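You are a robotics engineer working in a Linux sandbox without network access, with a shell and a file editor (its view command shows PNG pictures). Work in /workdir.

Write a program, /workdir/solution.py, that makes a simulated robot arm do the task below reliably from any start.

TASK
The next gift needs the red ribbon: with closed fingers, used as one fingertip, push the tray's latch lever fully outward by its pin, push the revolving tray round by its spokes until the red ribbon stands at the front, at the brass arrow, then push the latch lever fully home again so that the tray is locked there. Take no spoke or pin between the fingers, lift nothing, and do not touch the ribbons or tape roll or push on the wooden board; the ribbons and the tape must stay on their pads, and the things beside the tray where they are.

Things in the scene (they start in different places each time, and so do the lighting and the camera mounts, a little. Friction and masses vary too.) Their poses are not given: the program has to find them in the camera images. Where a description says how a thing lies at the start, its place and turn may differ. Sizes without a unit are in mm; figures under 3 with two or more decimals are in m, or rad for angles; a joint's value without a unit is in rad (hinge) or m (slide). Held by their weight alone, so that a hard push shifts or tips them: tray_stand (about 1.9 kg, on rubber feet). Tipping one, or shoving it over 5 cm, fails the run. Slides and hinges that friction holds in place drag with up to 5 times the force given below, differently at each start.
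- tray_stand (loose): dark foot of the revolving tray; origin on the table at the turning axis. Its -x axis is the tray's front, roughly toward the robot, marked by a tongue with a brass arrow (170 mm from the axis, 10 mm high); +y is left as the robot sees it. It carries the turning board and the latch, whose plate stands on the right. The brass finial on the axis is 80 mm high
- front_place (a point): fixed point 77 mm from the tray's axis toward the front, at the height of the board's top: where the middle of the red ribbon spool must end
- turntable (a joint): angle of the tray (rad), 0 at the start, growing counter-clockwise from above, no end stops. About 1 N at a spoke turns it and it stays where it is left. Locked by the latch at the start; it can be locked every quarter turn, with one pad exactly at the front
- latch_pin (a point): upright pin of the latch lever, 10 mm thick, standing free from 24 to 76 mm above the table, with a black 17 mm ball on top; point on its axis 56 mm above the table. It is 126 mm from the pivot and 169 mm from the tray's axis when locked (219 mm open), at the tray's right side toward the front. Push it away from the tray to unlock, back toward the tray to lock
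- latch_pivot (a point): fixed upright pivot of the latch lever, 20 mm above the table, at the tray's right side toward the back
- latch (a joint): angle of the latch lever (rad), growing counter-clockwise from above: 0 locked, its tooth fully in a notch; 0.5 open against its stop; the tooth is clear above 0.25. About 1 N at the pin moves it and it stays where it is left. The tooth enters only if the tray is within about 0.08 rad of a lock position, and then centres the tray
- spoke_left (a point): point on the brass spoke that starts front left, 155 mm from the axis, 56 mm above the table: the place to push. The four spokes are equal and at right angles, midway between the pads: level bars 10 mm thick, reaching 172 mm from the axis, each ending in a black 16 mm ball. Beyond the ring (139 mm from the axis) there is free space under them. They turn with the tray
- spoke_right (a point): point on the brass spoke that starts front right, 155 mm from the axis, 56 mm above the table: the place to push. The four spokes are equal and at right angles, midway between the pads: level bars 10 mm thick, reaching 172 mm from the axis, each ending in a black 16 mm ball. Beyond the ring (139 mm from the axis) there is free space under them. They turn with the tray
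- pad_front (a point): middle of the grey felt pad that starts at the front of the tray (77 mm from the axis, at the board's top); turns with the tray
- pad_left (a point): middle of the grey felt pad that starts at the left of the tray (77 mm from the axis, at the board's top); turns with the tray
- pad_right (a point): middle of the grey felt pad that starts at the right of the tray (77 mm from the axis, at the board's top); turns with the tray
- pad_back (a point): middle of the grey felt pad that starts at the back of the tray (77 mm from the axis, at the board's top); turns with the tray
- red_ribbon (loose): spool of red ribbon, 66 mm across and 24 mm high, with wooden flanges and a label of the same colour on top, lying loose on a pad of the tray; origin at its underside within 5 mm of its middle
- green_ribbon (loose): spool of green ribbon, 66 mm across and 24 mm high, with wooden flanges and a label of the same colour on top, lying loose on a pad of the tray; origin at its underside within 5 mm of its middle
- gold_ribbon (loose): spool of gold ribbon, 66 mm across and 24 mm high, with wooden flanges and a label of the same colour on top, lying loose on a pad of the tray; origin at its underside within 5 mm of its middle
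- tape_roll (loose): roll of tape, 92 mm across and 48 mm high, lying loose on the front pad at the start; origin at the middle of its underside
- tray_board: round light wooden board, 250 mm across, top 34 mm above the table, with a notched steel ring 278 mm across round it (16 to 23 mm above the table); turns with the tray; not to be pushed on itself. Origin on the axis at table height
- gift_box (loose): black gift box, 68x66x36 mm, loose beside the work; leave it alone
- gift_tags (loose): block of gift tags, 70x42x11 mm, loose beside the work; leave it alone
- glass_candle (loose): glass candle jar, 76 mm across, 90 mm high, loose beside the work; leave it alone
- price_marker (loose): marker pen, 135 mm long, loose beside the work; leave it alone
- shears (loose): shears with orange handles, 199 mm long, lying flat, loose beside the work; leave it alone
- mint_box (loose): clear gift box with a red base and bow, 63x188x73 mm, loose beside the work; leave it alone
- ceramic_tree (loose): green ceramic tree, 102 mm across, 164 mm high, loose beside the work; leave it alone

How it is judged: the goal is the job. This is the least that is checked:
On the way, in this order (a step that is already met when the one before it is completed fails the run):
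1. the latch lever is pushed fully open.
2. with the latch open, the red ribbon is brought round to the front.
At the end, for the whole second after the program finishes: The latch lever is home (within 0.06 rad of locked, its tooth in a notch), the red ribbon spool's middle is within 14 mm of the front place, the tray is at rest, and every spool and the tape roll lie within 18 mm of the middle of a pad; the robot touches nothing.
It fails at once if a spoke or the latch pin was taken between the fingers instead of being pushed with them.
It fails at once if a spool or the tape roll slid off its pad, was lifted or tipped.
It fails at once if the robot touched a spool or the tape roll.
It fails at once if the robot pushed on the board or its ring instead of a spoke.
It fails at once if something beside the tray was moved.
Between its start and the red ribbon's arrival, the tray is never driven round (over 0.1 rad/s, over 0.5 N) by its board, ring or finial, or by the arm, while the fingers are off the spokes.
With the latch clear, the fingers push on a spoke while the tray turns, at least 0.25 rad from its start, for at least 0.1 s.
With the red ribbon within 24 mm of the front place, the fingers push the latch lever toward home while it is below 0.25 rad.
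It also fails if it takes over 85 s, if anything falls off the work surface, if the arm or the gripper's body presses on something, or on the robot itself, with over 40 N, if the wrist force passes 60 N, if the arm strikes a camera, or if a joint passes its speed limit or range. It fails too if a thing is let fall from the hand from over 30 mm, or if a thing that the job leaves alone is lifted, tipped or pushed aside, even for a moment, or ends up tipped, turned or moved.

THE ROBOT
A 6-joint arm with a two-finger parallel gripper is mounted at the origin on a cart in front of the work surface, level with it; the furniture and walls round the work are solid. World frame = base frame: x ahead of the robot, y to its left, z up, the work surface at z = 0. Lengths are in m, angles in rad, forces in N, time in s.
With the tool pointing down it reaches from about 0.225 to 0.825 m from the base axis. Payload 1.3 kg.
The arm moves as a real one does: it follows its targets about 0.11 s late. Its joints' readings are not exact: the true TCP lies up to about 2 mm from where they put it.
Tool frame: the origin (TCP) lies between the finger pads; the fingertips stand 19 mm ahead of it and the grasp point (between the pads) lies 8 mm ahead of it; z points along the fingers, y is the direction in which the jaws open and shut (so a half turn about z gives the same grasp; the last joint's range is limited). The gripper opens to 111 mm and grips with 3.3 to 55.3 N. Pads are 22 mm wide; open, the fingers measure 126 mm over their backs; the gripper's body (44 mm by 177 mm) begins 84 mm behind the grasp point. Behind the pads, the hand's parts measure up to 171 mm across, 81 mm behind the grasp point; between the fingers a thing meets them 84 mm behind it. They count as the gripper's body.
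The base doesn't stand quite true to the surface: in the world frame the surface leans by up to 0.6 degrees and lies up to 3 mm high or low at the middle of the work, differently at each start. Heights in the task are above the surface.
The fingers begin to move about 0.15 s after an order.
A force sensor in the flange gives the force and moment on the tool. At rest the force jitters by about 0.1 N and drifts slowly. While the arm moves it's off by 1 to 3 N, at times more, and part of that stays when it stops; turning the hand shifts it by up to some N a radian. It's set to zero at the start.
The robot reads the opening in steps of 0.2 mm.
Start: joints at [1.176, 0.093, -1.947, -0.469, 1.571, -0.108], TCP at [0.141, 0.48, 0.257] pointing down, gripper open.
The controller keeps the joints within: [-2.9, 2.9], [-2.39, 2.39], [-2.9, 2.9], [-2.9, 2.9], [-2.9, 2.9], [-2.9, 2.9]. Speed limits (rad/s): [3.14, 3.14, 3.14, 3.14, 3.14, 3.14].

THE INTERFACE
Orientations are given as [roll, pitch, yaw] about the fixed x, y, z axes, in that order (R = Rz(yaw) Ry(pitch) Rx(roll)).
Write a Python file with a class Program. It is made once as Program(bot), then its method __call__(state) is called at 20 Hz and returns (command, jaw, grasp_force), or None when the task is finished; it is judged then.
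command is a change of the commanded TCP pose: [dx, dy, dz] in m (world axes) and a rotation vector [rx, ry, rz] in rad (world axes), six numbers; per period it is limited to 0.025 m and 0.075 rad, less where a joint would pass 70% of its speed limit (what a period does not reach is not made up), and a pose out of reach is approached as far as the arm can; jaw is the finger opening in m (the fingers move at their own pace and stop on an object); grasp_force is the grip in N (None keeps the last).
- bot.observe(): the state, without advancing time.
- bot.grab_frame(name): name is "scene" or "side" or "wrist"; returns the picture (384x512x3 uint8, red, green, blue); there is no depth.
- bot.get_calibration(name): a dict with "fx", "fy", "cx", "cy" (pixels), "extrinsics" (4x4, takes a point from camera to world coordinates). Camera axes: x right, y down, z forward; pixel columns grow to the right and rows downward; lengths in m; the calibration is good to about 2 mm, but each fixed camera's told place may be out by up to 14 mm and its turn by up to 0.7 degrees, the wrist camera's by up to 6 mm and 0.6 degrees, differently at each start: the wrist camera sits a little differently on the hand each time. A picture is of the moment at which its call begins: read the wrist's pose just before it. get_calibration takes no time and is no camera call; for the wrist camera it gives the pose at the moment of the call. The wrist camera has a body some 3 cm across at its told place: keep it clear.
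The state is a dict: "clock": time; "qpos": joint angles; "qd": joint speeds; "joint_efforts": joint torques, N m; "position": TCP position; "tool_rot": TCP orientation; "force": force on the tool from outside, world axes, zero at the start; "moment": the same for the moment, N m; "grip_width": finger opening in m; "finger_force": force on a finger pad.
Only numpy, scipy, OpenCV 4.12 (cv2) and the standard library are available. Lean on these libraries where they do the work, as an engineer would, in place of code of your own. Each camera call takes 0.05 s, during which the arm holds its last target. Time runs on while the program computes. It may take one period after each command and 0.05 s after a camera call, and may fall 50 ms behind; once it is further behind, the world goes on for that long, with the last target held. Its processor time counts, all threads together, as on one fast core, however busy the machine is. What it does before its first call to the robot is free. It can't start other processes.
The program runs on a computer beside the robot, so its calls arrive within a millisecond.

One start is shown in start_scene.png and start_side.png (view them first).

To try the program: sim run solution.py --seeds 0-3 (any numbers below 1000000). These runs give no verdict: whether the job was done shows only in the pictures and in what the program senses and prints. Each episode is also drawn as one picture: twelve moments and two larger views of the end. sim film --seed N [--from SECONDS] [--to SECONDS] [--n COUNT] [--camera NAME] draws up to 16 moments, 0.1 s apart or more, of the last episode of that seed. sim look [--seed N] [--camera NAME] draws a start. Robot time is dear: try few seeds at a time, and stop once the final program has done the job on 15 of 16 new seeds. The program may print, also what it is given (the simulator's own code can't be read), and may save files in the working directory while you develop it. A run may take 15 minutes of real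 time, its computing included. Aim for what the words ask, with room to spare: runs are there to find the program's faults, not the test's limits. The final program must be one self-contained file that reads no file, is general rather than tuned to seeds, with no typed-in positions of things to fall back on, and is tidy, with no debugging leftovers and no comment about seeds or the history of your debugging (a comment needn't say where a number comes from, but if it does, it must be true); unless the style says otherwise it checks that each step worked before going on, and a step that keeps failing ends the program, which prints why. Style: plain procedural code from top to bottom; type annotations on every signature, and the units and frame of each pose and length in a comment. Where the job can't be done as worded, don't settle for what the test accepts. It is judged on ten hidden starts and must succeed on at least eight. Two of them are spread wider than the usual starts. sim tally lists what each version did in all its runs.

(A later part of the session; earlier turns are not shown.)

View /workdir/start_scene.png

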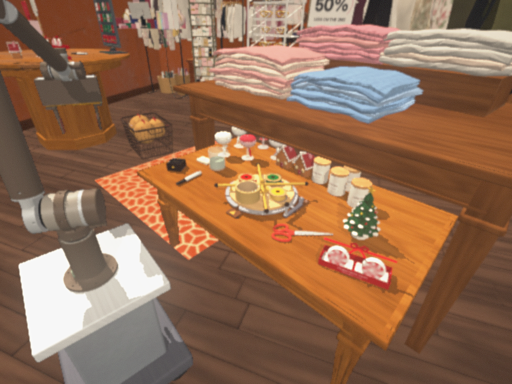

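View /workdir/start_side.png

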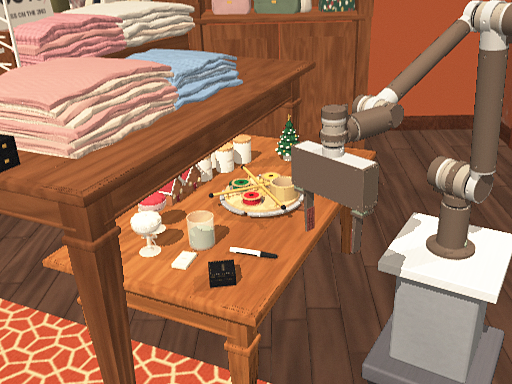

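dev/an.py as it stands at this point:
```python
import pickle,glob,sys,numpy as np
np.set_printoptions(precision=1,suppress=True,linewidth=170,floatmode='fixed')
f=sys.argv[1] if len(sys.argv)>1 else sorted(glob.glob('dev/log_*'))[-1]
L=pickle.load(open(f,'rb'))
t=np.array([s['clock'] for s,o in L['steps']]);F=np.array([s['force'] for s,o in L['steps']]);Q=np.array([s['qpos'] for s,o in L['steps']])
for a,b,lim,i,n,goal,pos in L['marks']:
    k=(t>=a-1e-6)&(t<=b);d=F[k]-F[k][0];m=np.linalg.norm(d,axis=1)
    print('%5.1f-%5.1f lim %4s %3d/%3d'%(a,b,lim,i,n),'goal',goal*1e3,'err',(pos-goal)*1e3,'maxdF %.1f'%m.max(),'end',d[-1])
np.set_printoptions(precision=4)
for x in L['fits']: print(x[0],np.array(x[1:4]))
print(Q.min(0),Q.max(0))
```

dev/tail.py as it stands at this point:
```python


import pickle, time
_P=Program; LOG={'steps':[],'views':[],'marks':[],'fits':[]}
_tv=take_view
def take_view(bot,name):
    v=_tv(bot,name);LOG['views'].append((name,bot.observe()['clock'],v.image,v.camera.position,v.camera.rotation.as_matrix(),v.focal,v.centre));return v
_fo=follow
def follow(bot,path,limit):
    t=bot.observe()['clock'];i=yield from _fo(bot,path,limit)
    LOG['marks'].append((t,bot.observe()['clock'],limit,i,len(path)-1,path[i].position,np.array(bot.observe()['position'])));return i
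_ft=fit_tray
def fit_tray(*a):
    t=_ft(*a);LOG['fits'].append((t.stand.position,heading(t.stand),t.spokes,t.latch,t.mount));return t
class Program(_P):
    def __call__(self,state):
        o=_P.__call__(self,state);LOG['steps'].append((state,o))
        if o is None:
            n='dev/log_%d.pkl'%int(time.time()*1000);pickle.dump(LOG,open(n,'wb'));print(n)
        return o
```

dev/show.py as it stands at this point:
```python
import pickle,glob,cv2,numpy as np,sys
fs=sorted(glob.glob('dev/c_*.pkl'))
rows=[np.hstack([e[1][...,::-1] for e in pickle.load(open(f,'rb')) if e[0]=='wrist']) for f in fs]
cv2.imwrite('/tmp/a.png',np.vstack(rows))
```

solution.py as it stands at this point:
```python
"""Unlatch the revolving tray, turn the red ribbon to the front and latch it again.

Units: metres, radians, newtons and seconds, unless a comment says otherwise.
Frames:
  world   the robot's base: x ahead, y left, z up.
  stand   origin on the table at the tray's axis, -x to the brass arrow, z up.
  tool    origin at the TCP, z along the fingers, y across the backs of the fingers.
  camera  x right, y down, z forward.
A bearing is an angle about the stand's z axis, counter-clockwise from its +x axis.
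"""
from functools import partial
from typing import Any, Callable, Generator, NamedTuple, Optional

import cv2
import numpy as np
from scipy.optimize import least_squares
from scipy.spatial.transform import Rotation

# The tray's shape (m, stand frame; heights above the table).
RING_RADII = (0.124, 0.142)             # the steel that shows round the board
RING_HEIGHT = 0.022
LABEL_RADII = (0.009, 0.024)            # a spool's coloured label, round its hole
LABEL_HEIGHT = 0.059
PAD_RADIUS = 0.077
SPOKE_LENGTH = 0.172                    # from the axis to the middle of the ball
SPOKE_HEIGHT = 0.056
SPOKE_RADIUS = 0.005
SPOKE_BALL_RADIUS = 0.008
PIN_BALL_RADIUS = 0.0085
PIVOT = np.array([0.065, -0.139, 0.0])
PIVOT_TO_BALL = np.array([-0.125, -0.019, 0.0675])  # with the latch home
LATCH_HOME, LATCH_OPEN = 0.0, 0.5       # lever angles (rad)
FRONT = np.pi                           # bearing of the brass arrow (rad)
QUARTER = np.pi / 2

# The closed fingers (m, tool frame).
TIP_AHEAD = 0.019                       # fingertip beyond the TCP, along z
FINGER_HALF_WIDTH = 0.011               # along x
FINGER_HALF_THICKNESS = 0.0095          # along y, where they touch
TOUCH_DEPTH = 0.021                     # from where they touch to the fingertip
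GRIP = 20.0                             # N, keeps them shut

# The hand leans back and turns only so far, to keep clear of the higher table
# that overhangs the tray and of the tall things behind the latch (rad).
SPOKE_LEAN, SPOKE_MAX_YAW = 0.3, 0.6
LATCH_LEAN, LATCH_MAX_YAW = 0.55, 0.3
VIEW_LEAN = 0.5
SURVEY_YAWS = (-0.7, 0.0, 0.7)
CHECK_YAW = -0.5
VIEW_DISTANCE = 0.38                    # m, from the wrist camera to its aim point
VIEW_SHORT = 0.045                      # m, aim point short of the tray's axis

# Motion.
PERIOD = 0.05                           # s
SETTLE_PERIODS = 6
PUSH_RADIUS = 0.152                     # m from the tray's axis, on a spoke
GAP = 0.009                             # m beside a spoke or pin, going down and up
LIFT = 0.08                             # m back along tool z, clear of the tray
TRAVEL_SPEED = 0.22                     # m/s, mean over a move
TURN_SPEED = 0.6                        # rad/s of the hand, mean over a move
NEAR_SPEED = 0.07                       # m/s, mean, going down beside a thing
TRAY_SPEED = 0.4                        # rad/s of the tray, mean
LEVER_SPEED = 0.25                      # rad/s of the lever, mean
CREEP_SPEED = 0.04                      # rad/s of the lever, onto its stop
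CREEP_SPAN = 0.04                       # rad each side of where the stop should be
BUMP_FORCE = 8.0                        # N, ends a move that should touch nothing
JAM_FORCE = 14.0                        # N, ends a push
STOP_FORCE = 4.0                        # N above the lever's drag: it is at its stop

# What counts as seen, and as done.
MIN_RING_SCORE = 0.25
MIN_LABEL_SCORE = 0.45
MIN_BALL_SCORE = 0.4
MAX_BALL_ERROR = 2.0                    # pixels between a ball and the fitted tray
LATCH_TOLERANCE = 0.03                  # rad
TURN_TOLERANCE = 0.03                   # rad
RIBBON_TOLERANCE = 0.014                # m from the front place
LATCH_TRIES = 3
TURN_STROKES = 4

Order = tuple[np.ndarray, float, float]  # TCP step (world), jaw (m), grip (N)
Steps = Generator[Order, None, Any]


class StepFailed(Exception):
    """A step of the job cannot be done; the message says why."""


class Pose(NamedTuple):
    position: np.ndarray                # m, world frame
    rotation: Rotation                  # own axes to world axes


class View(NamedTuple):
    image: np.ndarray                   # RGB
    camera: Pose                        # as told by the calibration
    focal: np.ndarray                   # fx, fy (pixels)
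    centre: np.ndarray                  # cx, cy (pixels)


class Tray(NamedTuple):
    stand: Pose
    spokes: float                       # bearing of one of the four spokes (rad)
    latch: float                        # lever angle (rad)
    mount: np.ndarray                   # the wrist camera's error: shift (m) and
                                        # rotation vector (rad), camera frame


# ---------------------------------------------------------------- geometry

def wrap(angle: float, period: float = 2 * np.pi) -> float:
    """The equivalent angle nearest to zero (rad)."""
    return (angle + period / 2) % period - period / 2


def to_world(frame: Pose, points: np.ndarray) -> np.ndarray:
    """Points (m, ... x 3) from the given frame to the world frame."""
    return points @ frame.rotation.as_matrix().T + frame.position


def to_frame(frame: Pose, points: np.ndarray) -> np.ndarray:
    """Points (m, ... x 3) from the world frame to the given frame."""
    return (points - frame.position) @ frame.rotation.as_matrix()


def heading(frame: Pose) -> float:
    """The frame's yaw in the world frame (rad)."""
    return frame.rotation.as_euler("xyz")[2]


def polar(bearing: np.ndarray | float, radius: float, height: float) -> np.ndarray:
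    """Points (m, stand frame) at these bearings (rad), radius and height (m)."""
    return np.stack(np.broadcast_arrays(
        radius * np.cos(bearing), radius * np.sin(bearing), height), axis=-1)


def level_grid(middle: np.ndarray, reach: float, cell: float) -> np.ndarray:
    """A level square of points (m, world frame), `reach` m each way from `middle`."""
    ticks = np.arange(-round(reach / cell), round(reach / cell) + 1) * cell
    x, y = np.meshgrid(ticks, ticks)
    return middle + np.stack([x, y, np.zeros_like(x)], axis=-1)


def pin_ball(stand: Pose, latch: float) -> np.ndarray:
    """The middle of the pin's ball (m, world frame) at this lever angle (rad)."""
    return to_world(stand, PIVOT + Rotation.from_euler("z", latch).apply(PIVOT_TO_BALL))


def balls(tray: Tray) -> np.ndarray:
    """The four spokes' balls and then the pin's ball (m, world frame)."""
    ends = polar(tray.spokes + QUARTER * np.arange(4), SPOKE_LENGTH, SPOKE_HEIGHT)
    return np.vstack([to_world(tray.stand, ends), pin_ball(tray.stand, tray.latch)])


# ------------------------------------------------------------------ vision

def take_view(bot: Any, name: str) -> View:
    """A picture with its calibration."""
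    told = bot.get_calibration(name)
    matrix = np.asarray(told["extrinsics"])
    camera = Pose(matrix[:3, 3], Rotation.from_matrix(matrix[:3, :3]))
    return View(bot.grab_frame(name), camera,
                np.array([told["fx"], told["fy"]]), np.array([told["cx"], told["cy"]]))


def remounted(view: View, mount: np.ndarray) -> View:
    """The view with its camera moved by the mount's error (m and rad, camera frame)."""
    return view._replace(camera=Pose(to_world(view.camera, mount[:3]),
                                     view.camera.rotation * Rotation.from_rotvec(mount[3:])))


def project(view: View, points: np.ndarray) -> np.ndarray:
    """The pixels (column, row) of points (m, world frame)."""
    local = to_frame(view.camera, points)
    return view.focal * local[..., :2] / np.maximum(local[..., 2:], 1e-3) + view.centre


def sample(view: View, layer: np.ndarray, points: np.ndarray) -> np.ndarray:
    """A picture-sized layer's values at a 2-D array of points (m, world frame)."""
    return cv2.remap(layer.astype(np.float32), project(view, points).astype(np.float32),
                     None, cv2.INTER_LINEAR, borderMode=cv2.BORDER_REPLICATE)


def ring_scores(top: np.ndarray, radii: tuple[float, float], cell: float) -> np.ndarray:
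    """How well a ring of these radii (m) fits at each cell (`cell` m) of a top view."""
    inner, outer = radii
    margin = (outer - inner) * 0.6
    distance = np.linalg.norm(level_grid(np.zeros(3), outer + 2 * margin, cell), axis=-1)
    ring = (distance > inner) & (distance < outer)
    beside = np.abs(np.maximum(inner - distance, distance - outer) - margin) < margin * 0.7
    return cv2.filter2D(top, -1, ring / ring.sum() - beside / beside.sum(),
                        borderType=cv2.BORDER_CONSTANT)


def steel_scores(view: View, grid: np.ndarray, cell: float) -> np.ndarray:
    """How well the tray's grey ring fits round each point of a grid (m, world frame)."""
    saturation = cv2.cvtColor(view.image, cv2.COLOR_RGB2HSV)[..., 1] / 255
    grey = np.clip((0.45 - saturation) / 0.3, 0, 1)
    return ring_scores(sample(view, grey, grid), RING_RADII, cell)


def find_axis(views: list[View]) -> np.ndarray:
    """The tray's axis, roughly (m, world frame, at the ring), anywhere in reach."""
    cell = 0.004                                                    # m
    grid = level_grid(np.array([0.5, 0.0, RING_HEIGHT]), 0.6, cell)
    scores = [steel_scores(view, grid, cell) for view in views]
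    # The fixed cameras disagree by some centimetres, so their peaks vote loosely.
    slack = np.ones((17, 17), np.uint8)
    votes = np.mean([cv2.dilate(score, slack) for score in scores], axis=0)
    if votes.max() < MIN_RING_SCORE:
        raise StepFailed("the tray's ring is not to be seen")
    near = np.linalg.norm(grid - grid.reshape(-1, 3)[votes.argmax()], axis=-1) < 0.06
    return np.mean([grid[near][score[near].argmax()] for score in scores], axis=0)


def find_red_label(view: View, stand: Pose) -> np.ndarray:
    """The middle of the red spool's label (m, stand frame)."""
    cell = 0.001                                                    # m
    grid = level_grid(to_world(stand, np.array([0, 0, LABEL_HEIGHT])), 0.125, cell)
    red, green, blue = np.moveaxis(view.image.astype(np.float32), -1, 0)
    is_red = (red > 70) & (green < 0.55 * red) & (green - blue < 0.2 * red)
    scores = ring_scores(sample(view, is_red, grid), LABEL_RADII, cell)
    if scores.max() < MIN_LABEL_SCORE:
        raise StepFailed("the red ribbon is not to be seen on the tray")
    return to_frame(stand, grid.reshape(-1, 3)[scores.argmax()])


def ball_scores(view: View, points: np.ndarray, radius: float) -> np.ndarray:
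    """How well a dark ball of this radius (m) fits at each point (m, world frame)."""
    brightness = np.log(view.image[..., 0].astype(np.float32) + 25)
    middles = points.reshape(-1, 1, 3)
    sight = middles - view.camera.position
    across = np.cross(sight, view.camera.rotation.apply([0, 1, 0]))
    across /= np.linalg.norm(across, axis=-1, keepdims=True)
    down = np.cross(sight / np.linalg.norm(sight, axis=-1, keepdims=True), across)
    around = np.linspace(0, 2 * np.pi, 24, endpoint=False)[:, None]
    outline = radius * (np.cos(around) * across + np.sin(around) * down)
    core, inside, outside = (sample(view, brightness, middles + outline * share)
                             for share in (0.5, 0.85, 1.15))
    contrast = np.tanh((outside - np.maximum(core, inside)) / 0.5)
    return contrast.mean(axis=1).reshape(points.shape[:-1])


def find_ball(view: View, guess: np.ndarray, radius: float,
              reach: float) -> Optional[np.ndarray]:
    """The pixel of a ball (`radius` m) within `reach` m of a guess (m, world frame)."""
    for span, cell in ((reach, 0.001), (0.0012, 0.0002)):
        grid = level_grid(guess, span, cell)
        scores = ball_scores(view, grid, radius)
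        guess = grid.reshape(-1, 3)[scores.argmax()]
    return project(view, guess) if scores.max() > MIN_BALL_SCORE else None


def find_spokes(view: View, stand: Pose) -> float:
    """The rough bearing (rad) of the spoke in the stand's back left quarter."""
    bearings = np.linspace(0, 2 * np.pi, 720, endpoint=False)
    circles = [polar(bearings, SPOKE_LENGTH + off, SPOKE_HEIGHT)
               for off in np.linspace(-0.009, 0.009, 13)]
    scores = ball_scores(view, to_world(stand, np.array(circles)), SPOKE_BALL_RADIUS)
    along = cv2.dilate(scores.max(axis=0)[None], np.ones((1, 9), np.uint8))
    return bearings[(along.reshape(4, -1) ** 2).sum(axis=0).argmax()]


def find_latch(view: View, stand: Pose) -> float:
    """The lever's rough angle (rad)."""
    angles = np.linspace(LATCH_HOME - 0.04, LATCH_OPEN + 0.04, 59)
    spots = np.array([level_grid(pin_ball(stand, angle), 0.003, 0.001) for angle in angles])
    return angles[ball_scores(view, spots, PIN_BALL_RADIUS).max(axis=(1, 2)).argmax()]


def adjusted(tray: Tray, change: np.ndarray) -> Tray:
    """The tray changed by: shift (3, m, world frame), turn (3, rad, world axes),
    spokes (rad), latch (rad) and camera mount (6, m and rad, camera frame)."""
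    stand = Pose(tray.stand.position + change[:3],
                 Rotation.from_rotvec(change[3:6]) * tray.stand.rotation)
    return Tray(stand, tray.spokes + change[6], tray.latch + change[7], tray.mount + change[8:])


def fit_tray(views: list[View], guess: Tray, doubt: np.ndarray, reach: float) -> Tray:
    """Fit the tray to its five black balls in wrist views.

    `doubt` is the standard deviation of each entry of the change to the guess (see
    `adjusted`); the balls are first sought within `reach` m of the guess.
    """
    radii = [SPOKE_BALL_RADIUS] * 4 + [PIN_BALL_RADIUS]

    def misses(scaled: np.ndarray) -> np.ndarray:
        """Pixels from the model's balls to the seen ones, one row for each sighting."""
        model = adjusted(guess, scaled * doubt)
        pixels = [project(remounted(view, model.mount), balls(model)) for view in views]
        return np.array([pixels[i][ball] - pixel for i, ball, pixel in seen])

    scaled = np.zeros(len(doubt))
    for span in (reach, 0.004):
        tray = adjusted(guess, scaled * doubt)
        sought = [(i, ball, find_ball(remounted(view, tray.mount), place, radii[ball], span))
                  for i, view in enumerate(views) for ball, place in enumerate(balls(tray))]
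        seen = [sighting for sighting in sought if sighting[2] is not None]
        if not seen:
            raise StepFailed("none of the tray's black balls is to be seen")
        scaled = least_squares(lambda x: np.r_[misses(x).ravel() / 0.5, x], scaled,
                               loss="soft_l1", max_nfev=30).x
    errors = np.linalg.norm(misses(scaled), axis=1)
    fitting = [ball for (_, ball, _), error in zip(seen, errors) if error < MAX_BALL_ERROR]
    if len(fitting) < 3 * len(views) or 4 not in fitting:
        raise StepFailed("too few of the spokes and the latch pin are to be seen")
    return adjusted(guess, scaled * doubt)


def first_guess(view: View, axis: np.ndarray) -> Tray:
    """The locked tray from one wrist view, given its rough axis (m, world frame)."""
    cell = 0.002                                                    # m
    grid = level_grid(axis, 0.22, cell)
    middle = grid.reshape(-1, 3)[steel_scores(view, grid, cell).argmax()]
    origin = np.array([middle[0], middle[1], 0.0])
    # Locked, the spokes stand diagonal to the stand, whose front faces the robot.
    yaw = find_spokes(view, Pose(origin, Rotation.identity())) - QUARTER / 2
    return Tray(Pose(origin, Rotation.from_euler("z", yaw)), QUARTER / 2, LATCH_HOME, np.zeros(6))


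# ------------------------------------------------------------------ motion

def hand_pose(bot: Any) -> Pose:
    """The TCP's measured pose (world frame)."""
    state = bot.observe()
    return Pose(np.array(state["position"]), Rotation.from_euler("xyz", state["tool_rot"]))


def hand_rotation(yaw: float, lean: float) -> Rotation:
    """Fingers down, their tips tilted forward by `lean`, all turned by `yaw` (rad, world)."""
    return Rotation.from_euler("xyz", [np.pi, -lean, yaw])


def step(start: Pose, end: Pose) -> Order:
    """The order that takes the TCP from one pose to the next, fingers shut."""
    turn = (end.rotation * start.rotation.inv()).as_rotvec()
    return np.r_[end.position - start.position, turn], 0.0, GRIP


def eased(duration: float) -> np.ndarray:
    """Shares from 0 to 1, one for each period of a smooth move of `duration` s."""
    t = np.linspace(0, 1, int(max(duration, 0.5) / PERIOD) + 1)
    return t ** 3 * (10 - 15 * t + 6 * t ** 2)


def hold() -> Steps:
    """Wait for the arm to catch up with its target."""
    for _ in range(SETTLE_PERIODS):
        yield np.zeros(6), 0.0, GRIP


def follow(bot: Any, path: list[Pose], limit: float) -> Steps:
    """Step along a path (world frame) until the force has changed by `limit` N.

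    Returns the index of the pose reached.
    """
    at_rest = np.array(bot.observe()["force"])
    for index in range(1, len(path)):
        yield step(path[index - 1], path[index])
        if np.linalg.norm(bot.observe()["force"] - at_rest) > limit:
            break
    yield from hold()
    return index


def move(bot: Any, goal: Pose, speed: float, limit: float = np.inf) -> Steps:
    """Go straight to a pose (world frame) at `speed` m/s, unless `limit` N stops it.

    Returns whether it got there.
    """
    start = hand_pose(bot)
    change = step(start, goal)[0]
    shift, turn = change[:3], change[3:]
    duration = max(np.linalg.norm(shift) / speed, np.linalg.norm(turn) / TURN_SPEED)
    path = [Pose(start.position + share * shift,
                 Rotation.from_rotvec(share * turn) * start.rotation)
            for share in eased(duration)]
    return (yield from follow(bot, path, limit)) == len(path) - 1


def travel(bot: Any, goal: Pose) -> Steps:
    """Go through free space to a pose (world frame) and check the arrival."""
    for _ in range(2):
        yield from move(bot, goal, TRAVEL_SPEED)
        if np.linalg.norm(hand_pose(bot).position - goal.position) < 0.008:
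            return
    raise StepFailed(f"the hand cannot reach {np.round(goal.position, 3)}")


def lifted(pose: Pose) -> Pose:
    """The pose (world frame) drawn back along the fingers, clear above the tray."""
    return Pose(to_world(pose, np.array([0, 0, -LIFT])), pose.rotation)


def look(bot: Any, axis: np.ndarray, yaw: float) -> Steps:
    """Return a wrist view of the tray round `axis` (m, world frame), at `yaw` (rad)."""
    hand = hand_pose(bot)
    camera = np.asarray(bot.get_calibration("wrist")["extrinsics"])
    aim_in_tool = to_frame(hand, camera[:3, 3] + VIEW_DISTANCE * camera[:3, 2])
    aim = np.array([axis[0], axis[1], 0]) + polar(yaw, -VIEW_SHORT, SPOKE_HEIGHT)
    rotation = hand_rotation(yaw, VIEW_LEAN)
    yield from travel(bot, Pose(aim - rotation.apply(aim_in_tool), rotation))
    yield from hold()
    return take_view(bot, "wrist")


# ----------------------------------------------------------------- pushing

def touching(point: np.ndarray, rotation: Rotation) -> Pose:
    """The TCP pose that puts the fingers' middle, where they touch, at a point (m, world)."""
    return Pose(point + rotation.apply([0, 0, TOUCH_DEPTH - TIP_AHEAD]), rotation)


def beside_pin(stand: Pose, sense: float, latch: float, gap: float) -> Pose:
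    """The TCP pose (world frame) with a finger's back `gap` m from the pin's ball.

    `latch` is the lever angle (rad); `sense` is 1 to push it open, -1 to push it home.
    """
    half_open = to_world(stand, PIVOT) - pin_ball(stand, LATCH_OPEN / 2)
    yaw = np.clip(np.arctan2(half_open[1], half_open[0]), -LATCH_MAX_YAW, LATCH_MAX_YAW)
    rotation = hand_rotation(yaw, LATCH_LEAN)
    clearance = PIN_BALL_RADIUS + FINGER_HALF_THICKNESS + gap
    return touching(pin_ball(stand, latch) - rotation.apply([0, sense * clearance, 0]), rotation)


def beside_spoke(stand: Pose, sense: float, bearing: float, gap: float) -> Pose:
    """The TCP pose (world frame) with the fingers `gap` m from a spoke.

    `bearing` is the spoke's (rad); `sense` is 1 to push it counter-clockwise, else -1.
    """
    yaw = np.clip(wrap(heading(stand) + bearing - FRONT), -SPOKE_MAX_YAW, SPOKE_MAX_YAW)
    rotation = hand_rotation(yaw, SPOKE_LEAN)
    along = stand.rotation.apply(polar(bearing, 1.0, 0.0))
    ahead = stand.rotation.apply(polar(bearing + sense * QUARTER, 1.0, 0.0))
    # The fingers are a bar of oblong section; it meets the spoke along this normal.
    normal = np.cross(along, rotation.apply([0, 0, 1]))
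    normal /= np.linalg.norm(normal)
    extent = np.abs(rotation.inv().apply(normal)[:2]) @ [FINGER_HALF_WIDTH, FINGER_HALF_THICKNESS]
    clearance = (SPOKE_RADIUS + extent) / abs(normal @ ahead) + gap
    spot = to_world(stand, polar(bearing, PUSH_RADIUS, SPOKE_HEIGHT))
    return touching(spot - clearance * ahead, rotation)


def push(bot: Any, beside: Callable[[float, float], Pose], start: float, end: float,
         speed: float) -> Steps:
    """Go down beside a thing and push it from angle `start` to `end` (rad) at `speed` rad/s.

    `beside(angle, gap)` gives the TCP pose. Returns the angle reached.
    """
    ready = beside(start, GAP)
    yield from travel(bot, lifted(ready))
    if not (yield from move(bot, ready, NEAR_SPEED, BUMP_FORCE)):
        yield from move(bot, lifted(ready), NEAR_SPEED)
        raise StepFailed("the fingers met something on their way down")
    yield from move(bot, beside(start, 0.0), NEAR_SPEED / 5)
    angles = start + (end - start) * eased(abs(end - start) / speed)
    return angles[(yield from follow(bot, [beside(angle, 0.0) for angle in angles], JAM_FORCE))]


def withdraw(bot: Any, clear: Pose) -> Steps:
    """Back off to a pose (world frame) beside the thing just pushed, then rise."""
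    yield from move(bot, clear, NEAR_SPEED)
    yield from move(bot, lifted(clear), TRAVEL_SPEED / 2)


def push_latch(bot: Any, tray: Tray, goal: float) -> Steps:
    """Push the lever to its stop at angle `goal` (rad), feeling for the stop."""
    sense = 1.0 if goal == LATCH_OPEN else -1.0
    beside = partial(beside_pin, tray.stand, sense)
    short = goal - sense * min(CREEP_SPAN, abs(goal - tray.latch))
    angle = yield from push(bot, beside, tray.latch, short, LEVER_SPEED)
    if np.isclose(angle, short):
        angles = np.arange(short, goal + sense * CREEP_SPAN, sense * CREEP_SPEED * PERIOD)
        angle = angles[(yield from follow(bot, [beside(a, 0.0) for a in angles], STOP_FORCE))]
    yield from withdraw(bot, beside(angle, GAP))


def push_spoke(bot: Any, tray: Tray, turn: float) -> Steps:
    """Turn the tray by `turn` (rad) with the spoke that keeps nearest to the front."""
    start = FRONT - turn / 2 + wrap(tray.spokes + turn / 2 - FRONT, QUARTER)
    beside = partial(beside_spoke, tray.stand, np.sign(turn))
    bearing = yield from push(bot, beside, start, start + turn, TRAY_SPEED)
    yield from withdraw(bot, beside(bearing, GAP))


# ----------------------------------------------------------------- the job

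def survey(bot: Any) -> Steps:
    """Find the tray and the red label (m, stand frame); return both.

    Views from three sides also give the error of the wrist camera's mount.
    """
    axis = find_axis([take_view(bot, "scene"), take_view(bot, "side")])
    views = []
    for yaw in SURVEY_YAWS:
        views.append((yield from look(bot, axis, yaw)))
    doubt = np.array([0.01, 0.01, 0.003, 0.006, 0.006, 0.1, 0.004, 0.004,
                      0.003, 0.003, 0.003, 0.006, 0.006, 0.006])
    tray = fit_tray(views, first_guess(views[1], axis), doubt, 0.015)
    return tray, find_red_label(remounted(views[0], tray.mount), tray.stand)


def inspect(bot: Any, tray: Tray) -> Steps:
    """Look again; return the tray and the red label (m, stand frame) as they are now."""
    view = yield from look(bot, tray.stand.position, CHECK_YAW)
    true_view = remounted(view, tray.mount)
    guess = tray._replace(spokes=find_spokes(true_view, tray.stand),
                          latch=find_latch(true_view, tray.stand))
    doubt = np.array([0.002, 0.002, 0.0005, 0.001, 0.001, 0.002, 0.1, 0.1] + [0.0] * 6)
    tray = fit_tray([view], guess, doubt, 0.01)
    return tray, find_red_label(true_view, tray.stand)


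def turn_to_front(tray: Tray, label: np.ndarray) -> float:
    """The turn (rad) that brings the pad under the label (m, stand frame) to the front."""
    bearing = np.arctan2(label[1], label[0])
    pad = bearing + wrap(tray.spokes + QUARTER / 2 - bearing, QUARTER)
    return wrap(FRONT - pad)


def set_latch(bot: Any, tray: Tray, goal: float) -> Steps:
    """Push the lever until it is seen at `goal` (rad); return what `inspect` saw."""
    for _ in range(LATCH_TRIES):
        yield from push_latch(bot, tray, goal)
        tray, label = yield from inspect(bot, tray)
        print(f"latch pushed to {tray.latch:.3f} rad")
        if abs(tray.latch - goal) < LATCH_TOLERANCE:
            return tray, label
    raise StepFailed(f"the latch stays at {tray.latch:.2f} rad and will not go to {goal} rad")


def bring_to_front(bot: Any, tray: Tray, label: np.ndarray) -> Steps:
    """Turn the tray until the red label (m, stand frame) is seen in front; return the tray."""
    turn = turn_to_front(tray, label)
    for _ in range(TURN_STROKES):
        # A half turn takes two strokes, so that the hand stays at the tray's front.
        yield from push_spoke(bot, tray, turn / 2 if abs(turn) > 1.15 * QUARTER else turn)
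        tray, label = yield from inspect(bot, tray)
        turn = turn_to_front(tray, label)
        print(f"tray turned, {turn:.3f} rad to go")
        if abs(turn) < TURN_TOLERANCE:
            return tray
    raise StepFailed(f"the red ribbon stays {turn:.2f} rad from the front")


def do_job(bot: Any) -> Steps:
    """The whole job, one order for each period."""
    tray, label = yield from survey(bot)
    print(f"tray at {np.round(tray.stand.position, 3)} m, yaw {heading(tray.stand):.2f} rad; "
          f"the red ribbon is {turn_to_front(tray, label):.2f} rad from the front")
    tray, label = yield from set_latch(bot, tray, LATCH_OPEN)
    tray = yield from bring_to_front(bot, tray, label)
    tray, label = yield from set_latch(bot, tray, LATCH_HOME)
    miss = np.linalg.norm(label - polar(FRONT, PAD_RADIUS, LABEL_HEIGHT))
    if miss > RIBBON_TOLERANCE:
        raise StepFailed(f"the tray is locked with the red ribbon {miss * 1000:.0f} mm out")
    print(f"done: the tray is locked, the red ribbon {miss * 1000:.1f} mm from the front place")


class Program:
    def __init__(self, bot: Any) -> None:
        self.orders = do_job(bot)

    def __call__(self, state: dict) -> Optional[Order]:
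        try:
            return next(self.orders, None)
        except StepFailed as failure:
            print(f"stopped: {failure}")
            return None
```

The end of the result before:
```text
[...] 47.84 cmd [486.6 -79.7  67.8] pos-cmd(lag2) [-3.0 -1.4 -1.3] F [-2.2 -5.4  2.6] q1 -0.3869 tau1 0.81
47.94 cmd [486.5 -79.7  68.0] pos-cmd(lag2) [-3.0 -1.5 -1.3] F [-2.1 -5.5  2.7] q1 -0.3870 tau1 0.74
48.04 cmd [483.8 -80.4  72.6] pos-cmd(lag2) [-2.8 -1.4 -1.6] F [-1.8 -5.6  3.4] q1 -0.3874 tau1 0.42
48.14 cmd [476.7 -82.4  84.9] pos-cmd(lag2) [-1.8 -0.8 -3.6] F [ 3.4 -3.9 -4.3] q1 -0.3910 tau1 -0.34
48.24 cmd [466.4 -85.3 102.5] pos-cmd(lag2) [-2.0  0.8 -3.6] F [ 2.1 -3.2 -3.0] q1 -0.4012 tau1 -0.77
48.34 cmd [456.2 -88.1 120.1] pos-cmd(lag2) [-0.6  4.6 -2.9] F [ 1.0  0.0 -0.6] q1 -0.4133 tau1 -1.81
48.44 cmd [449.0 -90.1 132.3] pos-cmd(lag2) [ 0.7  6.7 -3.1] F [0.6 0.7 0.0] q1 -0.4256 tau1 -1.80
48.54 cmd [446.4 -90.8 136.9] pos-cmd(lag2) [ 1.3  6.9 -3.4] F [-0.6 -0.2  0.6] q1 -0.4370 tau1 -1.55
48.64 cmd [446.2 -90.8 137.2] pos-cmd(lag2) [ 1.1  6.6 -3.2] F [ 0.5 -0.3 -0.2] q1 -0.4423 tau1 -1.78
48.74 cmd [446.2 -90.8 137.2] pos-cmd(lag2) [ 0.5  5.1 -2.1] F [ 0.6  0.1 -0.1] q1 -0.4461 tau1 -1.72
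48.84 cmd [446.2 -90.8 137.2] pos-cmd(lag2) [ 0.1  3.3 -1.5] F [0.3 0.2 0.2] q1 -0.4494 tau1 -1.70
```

```bash
cd /workdir; python3 - <<'E'
import re
s=open('solution.py').read()
def rep(a,b,n=1):
    global s
    assert s.count(a)>=1,a
    s=s.replace(a,b) if n==0 else s.replace(a,b,n)
rep("from functools import partial","from dataclasses import dataclass\nfrom functools import partial")
rep('''# ---------------------------------------------------------------- geometry''','''@dataclass
class Arm:
    bot: Any
    target: Pose                        # the commanded TCP pose (m, world frame); the
                                        # arm is soft and stays behind it under load


# ---------------------------------------------------------------- geometry''')
a=s.index('def follow(');b=s.index('def lifted(')
s=s[:a]+'''def follow(arm: Arm, path: list[Pose], limit: float) -> Steps:
    """Step along a path (world frame) until the force has changed by `limit` N.

    Returns the index of the pose reached.
    """
    at_rest = np.array(arm.bot.observe()["force"])
    for index, pose in enumerate(path):
        yield step(arm.target, pose)
        arm.target = pose
        if np.linalg.norm(arm.bot.observe()["force"] - at_rest) > limit:
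            break
    yield from hold(SETTLE_TIME)
    return index


def move(arm: Arm, goal: Pose, speed: float, limit: float = np.inf) -> Steps:
    """Go straight to a pose (world frame) at `speed` m/s, unless `limit` N stops it.

    Returns whether it got there.
    """
    start = arm.target
    change = step(start, goal)[0]
    shift, turn = change[:3], change[3:]
    duration = max(np.linalg.norm(shift) / speed, np.linalg.norm(turn) / TURN_SPEED)
    path = [Pose(start.position + share * shift,
                 Rotation.from_rotvec(share * turn) * start.rotation)
            for share in eased(duration)]
    return (yield from follow(arm, path, limit)) == len(path) - 1


def travel(arm: Arm, goal: Pose) -> Steps:
    """Go through free space to a pose (world frame), come to rest and check the arrival."""
    for _ in range(3):
        yield from move(arm, goal, TRAVEL_SPEED)
        yield from hold(REST_TIME)
        measured = hand_pose(arm.bot)
        if np.linalg.norm(measured.position - goal.position) < ARRIVAL_TOLERANCE:
            return
        # At rest and unloaded, the arm stands at its target: count from there.
        yield from hold(REST_TIME)
        arm.target = hand_pose(arm.bot)
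    raise StepFailed(f"the hand cannot reach {np.round(goal.position, 3)}")


'''+s[b:]
rep('''def hold() -> Steps:
    """Wait for the arm to catch up with its target."""
    for _ in range(SETTLE_PERIODS):''','''def hold(duration: float) -> Steps:
    """Keep the target for `duration` s."""
    for _ in range(round(duration / PERIOD)):''')
rep('''    return t ** 3''','''    return t ** 3''')
rep("np.linspace(0, 1, int(max(duration, 0.5) / PERIOD) + 1)","np.linspace(0, 1, int(max(duration, 0.5) / PERIOD) + 1)[1:]")
rep("SETTLE_PERIODS = 6\n","SETTLE_TIME = 0.2                       # s, for the arm to catch up with its target\nREST_TIME = 0.5                         # s more, for it to come to rest there\nARRIVAL_TOLERANCE = 0.003               # m\n")
rep("GAP = 0.009 ","GAP = 0.012 ")
rep('''CREEP_SPEED = 0.04                      # rad/s of the lever, onto its stop
CREEP_SPAN = 0.04                       # rad each side of where the stop should be
''','''CREEP_SPEED = 0.07                      # rad/s of the lever, onto its stop
CREEP_BEFORE, CREEP_BEYOND = 0.02, 0.13  # rad each side of where the stop should be
''')
rep("STOP_FORCE = 4.0 ","STOP_FORCE = 3.0 ")
rep('''    hand = hand_pose(bot)
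    camera = np.asarray(bot.get''','''    hand = hand_pose(arm.bot)
    camera = np.asarray(arm.bot.get''')
rep('''    yield from hold()
    return take_view(bot, "wrist")''','''    return take_view(arm.bot, "wrist")''')
rep('''    return touching(pin_ball(stand, latch) - rotation.apply([0, sense * clearance, 0]), rotation)''',
'''    # The ball turns with the lever; the finger rolls on it instead of rubbing.
    rolled = polar(yaw, sense * PIN_BALL_RADIUS * (latch - LATCH_OPEN / 2), 0.0)
    aside = rotation.apply([0, sense * clearance, 0])
    return touching(pin_ball(stand, latch) - aside - rolled, rotation)''')
rep('''def push_latch(bot: Any, tray: Tray, goal: float) -> Steps:
    """Push the lever to its stop at angle `goal` (rad), feeling for the stop."""''','''def push_latch(bot: Any, tray: Tray, goal: float, press: float) -> Steps:
    """Push the lever to its stop at angle `goal` (rad), and onto it with `press` N."""''')
rep("min(CREEP_SPAN,","min(CREEP_BEFORE,")
rep("goal + sense * CREEP_SPAN","goal + sense * CREEP_BEYOND")
rep("angles], STOP_FORCE))]\n    yield from withdraw(bot, beside(angle, GAP))","angles], press))]\n    yield from withdraw(bot, beside(np.clip(angle, LATCH_HOME, LATCH_OPEN), GAP))")
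rep('''    for _ in range(LATCH_TRIES):
        yield from push_latch(bot, tray, goal)''','''    for attempt in range(1, LATCH_TRIES + 1):
        yield from push_latch(bot, tray, goal, attempt * STOP_FORCE)''')
for f in ['look','push','withdraw','push_latch','push_spoke','survey','inspect','set_latch','bring_to_front','travel','move','follow']:
    s=s.replace('def %s(bot: Any'%f,'def %s(arm: Arm'%f); s=re.sub(r'\b%s\(bot\b'%f,'%s(arm'%f,s)
rep('take_view(bot, "scene"), take_view(bot, "side")','take_view(arm.bot, "scene"), take_view(arm.bot, "side")')
rep('''    tray, label = yield from survey(arm)''','''    yield from hold(2 * REST_TIME)
    arm = Arm(bot, hand_pose(bot))
    tray, label = yield from survey(arm)''')
open('solution.py','w').write(s)
t=open('dev/tail.py').read()
t=t.replace('''def follow(bot,path,limit):
    t=bot.observe()['clock'];i=yield from _fo(bot,path,limit)''','''def follow(arm,path,limit):
    bot=arm.bot;t=bot.observe()['clock'];i=yield from _fo(arm,path,limit)''')
t=t.replace("_ft=fit_tray","""_wd=withdraw
def withdraw(arm,clear):
    LOG.setdefault('touch',[]).append((len(LOG['views']),len(LOG['fits']),arm.bot.observe()));take_view(arm.bot,'wrist')
    yield from _wd(arm,clear)
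_ft=fit_tray""").replace("t.latch,t.mount))","t.latch,t.mount,t.stand.rotation.as_matrix()))")
open('dev/tail.py','w').write(t)
E
cat solution.py dev/tail.py > dev/logged.py; sim run dev/logged.py --seeds 1-2; for f in $(ls dev/log_* | tail -2); do python3 dev/an.py $f; done
cat > dev/touch.py <<'E'
import sys;sys.path.insert(0,'.')
from solution import *
import pickle,glob
np.set_printoptions(precision=1,suppress=True,linewidth=170,floatmode='fixed')
rows=[]
for f in sorted(glob.glob('dev/log_*'))[-int(sys.argv[1]):]:
    L=pickle.load(open(f,'rb'));row=[]
    for vi,fi,st in L['touch']:
        if fi>=len(L['fits']): continue
        e=L['views'][vi];x=L['fits'][fi];T=Tray(Pose(x[0],Rotation.from_matrix(x[5])),x[2],x[3],x[4])
        v=remounted(View(e[2],Pose(e[3],Rotation.from_matrix(e[4])),e[5],e[6]),T.mount)
        H=Pose(st['position'],Rotation.from_euler('xyz',st['tool_rot']))
        im=cv2.resize(e[2][...,::-1],None,fx=3,fy=3,interpolation=cv2.INTER_CUBIC)
        pts=np.vstack([balls(T),to_world(H,np.array([[.011,.007,.019],[.011,-.007,.019],[.011,.0095,-.002],[.011,-.0095,-.002]]))])
        for u in project(v,pts): cv2.circle(im,tuple(int(a) for a in np.clip(u*3+1,-1e4,1e4)),3,(0,255,0),-1)
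        row.append(im[560:1000,470:970])
        B=to_frame(H,balls(T));k=np.linalg.norm(B,axis=1).argmin()
        if k==4: print('pin in tool',B[4]*1e3)
        else:
            c=to_frame(H,to_world(T.stand,np.array([0,0,.056])));d=(B[k]-c)/np.linalg.norm(B[k]-c);n=np.cross(d,[0,0,1]);n/=np.linalg.norm(n)
            print('spoke n',n[:2]*100,'dist-5 %.1f'%(abs(n@c)*1e3-5),'model %.1f'%(abs(n[:2])@[11,9.5]),'ball',B[k]*1e3)
    print()
    row=(row+[row[0]*0]*4)[:4];rows.append(np.hstack(row))
cv2.imwrite('/tmp/a.png',np.vstack(rows))
E
python3 dev/touch.py 2
```

View /tmp/a.png

```text
seed 1: ran (46.67 s, 0.57 s of it while the program computed)
  peaks (forces smoothed over 0.04 s; joint_speed as a share of its limit): {'wrist_N': 7.56, 'joint_speed': 0.65}
  printed:
    tray at [0.577 0.04  0.001] m, yaw 0.22 rad; the red ribbon is -1.57 rad from the front
    latch pushed to 0.497 rad
    tray turned, -0.015 rad to go
    latch pushed to -0.002 rad
    done: the tray is locked, the red ribbon 6.8 mm from the front place
    dev/log_1799215135469.pkl
seed 2: ran (58.83 s, 0.73 s of it while the program computed)
  peaks (forces smoothed over 0.04 s; joint_speed as a share of its limit): {'wrist_N': 8.19, 'joint_speed': 0.6}
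  printed:
    tray at [ 0.605 -0.081 -0.001] m, yaw -0.25 rad; the red ribbon is -3.14 rad from the front
    latch pushed to 0.494 rad
    tray turned, -1.587 rad to go
    tray turned, -0.018 rad to go
    latch pushed to -0.004 rad
    done: the tray is locked, the red ribbon 6.2 mm from the front place
    dev/log_1799215145108.pkl
seed 1 drawn, picture: /workdir/pics/film_7_1.png
seed 2 drawn, picture: /workdir/pics/film_7_2.png
2 run
  1.1-  4.7 lim  inf  66/ 66 goal [492.2 129.5 259.6] err [2.9 2.3 4.6] maxdF 10.4 end [-8.7  3.4 -2.0]
  5.7-  6.3 lim  inf   9/  9 goal [492.2 129.5 259.6] err [ 0.4  1.2 -0.6] maxdF 0.9 end [-0.1 -0.1 -0.3]
  6.9-  8.2 lim  inf  22/ 22 goal [453.5  52.7 259.6] err [ 0.2 -1.9  0.5] maxdF 5.2 end [ 1.0 -3.9  0.0]
  8.8- 10.2 lim  inf  22/ 22 goal [473.3 -31.0 259.6] err [-1.5  0.9 -0.8] maxdF 4.5 end [ 3.6 -1.8  0.3]
 10.9- 11.8 lim  inf  12/ 12 goal [ 507.3 -109.7  135.0] err [ 2.5 -0.7  1.8] maxdF 5.0 end [-2.2  0.5 -0.4]
 12.3- 13.6 lim  8.0  21/ 21 goal [547.2 -97.4  66.8] err [-0.2 -0.1  0.2] maxdF 1.6 end [-0.1  0.0  0.2]
 13.6- 14.6 lim  inf  16/ 16 goal [ 550.7 -108.8   66.8] err [-0.2 -0.7  0.1] maxdF 1.0 end [-0.3  0.2 -0.5]
 14.6- 16.7 lim 14.0  37/ 37 goal [ 581.2 -159.6   66.4] err [0.2 0.9 0.4] maxdF 5.4 end [ 1.2  4.8 -1.1]
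 16.7- 17.8 lim  3.0  17/ 42 goal [ 586.5 -164.6   66.4] err [-0.7  1.6  0.3] maxdF 5.9 end [-4.8  1.4  3.2]
 17.9- 18.6 lim  inf   9/  9 goal [ 579.4 -149.8   66.4] err [-1.0 -4.1 -2.6] maxdF 8.4 end [ 3.5 -7.0 -2.0]
 18.6- 19.5 lim  inf  13/ 13 goal [ 539.4 -162.2  134.6] err [-0.1 -0.3  0.2] maxdF 1.3 end [0.6 0.2 0.0]
 19.5- 21.1 lim  inf  27/ 27 goal [474.9 112.6 259.6] err [-2.1  1.9 -1.5] maxdF 6.9 end [-3.0  3.7  0.2]
 21.7- 23.8 lim  inf  36/ 36 goal [ 501.9 -117.4  131.7] err [-1.0 -3.9  0.5] maxdF 6.5 end [ 4.6 -4.1  1.0]
 24.2- 25.6 lim  8.0  21/ 21 goal [ 521.4 -104.1   55.3] err [0.0 0.1 0.4] maxdF 1.5 end [ 0.0  0.0 -0.5]
 25.6- 26.6 lim  inf  16/ 16 goal [511.3 -97.6  55.4] err [ 0.0 -0.1 -0.1] maxdF 1.2 end [ 0.5 -0.2 -0.2]
 26.6- 30.7 lim 14.0  77/ 77 goal [442.2 109.3  56.1] err [-0.9  0.3 -0.4] maxdF 8.4 end [-7.3  2.7  3.0]
 30.8- 31.4 lim  inf   9/  9 goal [435.8  99.2  56.2] err [0.4 1.4 0.3] maxdF 5.2 end [ 2.5  1.6 -2.4]
 31.4- 32.4 lim  inf  13/ 13 goal [415.9 111.9 132.6] err [-1.6 -0.6 -0.8] maxdF 1.3 end [ 0.0  0.3 -0.1]
 32.4- 33.1 lim  inf  11/ 11 goal [474.7 112.4 259.6] err [-1.0 -0.1 -1.2] maxdF 2.6 end [-0.5 -0.4 -1.0]
 33.8- 35.7 lim  inf  32/ 32 goal [ 560.6 -218.1  134.6] err [-0.6 -1.7  1.4] maxdF 6.5 end [ 2.6 -3.7  0.1]
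 36.2- 37.5 lim  8.0  21/ 21 goal [ 600.6 -205.8   66.4] err [ 0.1 -0.1  0.4] maxdF 1.2 end [ 0.2 -0.1 -0.1]
 37.5- 38.5 lim  inf  16/ 16 goal [ 597.0 -194.3   66.4] err [-0.4 -0.1 -2.1] maxdF 1.5 end [ 0.9 -1.0 -0.6]
 38.5- 40.6 lim 14.0  37/ 37 goal [ 558.2 -147.0   66.7] err [0.1 0.3 0.4] maxdF 5.1 end [-2.7 -3.0  1.1]
 40.6- 41.4 lim  3.0  11/ 42 goal [ 556.1 -142.5   66.7] err [ 0.4 -1.1  0.4] maxdF 4.9 end [ 4.3 -1.3 -1.9]
 41.5- 42.2 lim  inf   9/  9 goal [ 560.6 -156.1   66.7] err [0.1 2.1 1.0] maxdF 6.4 end [-2.7  4.6  1.4]
 42.2- 43.1 lim  inf  13/ 13 goal [ 520.7 -168.5  134.9] err [ 0.6 -0.6  0.3] maxdF 1.9 end [ 0.2  0.3 -0.2]
 43.1- 44.7 lim  inf  27/ 27 goal [474.7 112.6 259.6] err [-2.1  2.3 -1.6] maxdF 6.1 end [-2.5  3.9 -0.4]
[0.5771 0.0400 0.0007] [ 0.2160  0.7834 -0.0013]
[0.5770 0.0398 0.0006] [0.2158 0.7839 0.4965]
[0.5769 0.0400 0.0006] [0.2152 0.8001 0.4975]
[0.5770 0.0399 0.0005] [ 0.2156  0.8005 -0.0024]
[-0.6033 -0.0741 -2.6052 -1.9374  1.1304 -1.0222] [ 1.1763  0.7773 -1.9540 -0.4596  2.0076  0.9676]
  1.1-  4.7 lim  inf  66/ 66 goal [520.2  25.5 259.6] err [1.5 4.0 4.6] maxdF 3.7 end [-2.7  0.2 -0.3]
  5.7-  6.3 lim  inf   9/  9 goal [520.2  25.5 259.6] err [0.9 1.2 1.2] maxdF 0.8 end [-0.1 -0.1 -0.0]
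  6.9-  8.2 lim  inf  22/ 22 goal [481.5 -51.3 259.6] err [-0.0 -2.8 -1.5] maxdF 2.3 end [ 0.7 -0.7  0.1]
  8.8- 10.2 lim  inf  22/ 22 goal [ 501.3 -135.0  259.6] err [-1.4  1.7 -0.1] maxdF 2.1 end [ 1.1  0.3 -0.1]
 10.9- 12.0 lim  inf  17/ 17 goal [ 465.2 -195.7  132.2] err [ 2.3 -0.2  1.5] maxdF 2.7 end [-0.6 -0.4  0.4]
 12.5- 13.8 lim  8.0  21/ 21 goal [ 506.5 -189.3   64.0] err [ 0.2  1.1 -0.0] maxdF 1.2 end [-0.1  0.2  0.1]
 13.8- 14.9 lim  inf  16/ 16 goal [ 508.3 -201.2   64.0] err [-0.1  0.2 -0.6] maxdF 0.9 end [-0.1  0.4 -0.3]
 14.9- 17.0 lim 14.0  37/ 37 goal [ 512.6 -261.6   63.6] err [-0.1  1.7 -1.3] maxdF 8.5 end [-1.7  3.8 -3.0]
 17.0- 18.2 lim  3.0  19/ 42 goal [ 515.4 -269.4   63.5] err [-0.1  2.1  0.3] maxdF 4.6 end [-1.5  3.5  2.4]
 18.2- 18.9 lim  inf   9/  9 goal [ 511.6 -252.1   63.5] err [-0.5 -3.9  0.6] maxdF 8.7 end [ 3.4 -7.7  0.9]
 18.9- 19.8 lim  inf  13/ 13 goal [ 470.3 -258.5  131.7] err [0.6 1.1 0.2] maxdF 1.5 end [ 0.1 -0.1 -0.4]
 19.8- 21.3 lim  inf  24/ 24 goal [503.0  -8.5 259.6] err [-1.6  0.2 -1.9] maxdF 5.9 end [-1.4  0.9  0.1]
 21.9- 23.9 lim  inf  34/ 34 goal [ 467.9 -193.3  128.9] err [-0.9 -2.0  0.6] maxdF 2.4 end [ 1.7 -0.4  0.8]
 24.4- 25.7 lim  8.0  21/ 21 goal [ 488.3 -181.3   52.5] err [2.5 3.4 0.9] maxdF 1.5 end [0.2 0.4 0.5]
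 25.7- 26.7 lim  inf  16/ 16 goal [ 482.2 -171.0   52.6] err [-0.9 -2.5 -0.5] maxdF 2.8 end [ 1.2 -1.9 -1.6]
 26.7- 30.8 lim 14.0  77/ 77 goal [512.5  39.5  54.2] err [0.1 0.1 0.1] maxdF 6.1 end [-5.3  0.2  2.3]
 30.9- 31.6 lim  inf   9/  9 goal [502.1  33.4  54.1] err [-0.3  3.9 -2.1] maxdF 4.0 end [ 2.1  2.0 -1.9]
 31.6- 32.5 lim  inf  13/ 13 goal [482.6  46.7 130.6] err [-0.3 -1.8 -0.4] maxdF 1.8 end [-0.4  0.2  0.4]
 32.5- 33.3 lim  inf  11/ 11 goal [503.0  -8.6 259.6] err [-1.6  0.3 -2.2] maxdF 2.9 end [ 0.4  0.6 -0.5]
 34.0- 35.9 lim  inf  34/ 34 goal [ 470.0 -195.8  128.9] err [-1.4 -3.3  1.0] maxdF 2.3 end [ 1.9 -0.3  0.2]
 36.4- 37.7 lim  8.0  21/ 21 goal [ 490.2 -183.4   52.5] err [2.0 3.6 0.5] maxdF 1.6 end [0.6 0.4 0.3]
 37.7- 38.8 lim  inf  16/ 16 goal [ 483.9 -173.2   52.6] err [-0.9 -2.4 -0.5] maxdF 2.8 end [ 1.4 -1.3 -1.8]
 38.8- 42.9 lim 14.0  78/ 78 goal [512.5  39.4  54.2] err [0.1 0.1 0.1] maxdF 7.3 end [-5.4 -0.8  3.3]
 43.0- 43.7 lim  inf   9/  9 goal [502.1  33.3  54.1] err [-0.3  3.9 -2.1] maxdF 4.3 end [ 2.0  2.5 -1.5]
 43.7- 44.6 lim  inf  13/ 13 goal [482.6  46.6 130.5] err [-0.3 -1.8 -0.4] maxdF 1.9 end [-0.5 -0.3 -0.7]
 44.6- 45.4 lim  inf  11/ 11 goal [503.1  -8.6 259.6] err [-1.6  0.3 -2.2] maxdF 2.3 end [0.3 1.2 0.1]
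 46.0- 47.7 lim  inf  29/ 29 goal [ 483.3 -316.6  131.6] err [-2.0 -3.1  1.2] maxdF 3.2 end [ 0.9 -0.6  0.6]
 48.2- 49.5 lim  8.0  21/ 21 goal [ 524.6 -310.2   63.4] err [0.8 1.3 0.2] maxdF 1.5 end [ 0.0  0.1 -0.3]
 49.5- 50.6 lim  inf  16/ 16 goal [ 522.8 -298.4   63.4] err [-1.0 -1.3 -2.0] maxdF 1.2 end [ 0.8 -0.7  0.6]
 50.6- 52.7 lim 14.0  37/ 37 goal [ 509.4 -240.1   63.9] err [-1.6 -1.8 -0.2] maxdF 6.1 end [-3.7 -3.8 -0.5]
 52.7- 53.7 lim  3.0  16/ 42 goal [ 509.7 -233.2   63.9] err [-2.0 -4.8 -0.0] maxdF 4.2 end [ 2.4 -2.5 -2.3]
 53.8- 54.5 lim  inf   9/  9 goal [ 511.3 -249.5   63.9] err [1.6 4.7 1.1] maxdF 7.7 end [0.6 7.2 2.2]
 54.5- 55.4 lim  inf  13/ 13 goal [ 470.0 -255.9  132.1] err [ 0.7 -0.3  0.2] maxdF 1.4 end [-0.0 -0.4  0.0]
 55.4- 56.8 lim  inf  24/ 24 goal [502.9  -8.4 259.6] err [-1.5  0.7 -1.9] maxdF 5.4 end [-0.9  0.7 -0.1]
[ 0.6053 -0.0811 -0.0008] [-0.2509  0.7838 -0.0022]
[ 0.6052 -0.0812 -0.0008] [-0.2509  0.7836  0.4937]
[ 0.6053 -0.0812 -0.0008] [-0.2508  0.8013  0.4937]
[ 0.6052 -0.0810 -0.0009] [-0.2510  0.8037  0.4959]
[ 0.6054 -0.0810 -0.0008] [-0.2510  0.8030 -0.0039]
[-0.8354 -0.1427 -2.5064 -1.9136  1.2094 -1.2089] [ 1.1757  0.7539 -1.9541 -0.4596  2.0448  0.7228]
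pin in tool [-0.7 15.3 -2.1]
spoke n [  1.3 100.0] dist-5 7.7 model 9.6 ball [-18.2 -12.4  -8.2]
pin in tool [  1.6 -17.1  -0.4]

pin in tool [ 0.3 13.8 -1.5]
spoke n [-42.5  90.5] dist-5 10.8 model 13.3 ball [-10.8 -22.5  -5.5]
spoke n [-42.3  90.6] dist-5 10.5 model 13.3 ball [-11.2 -22.3  -5.6]
pin in tool [  3.6 -18.5  -0.0]
```

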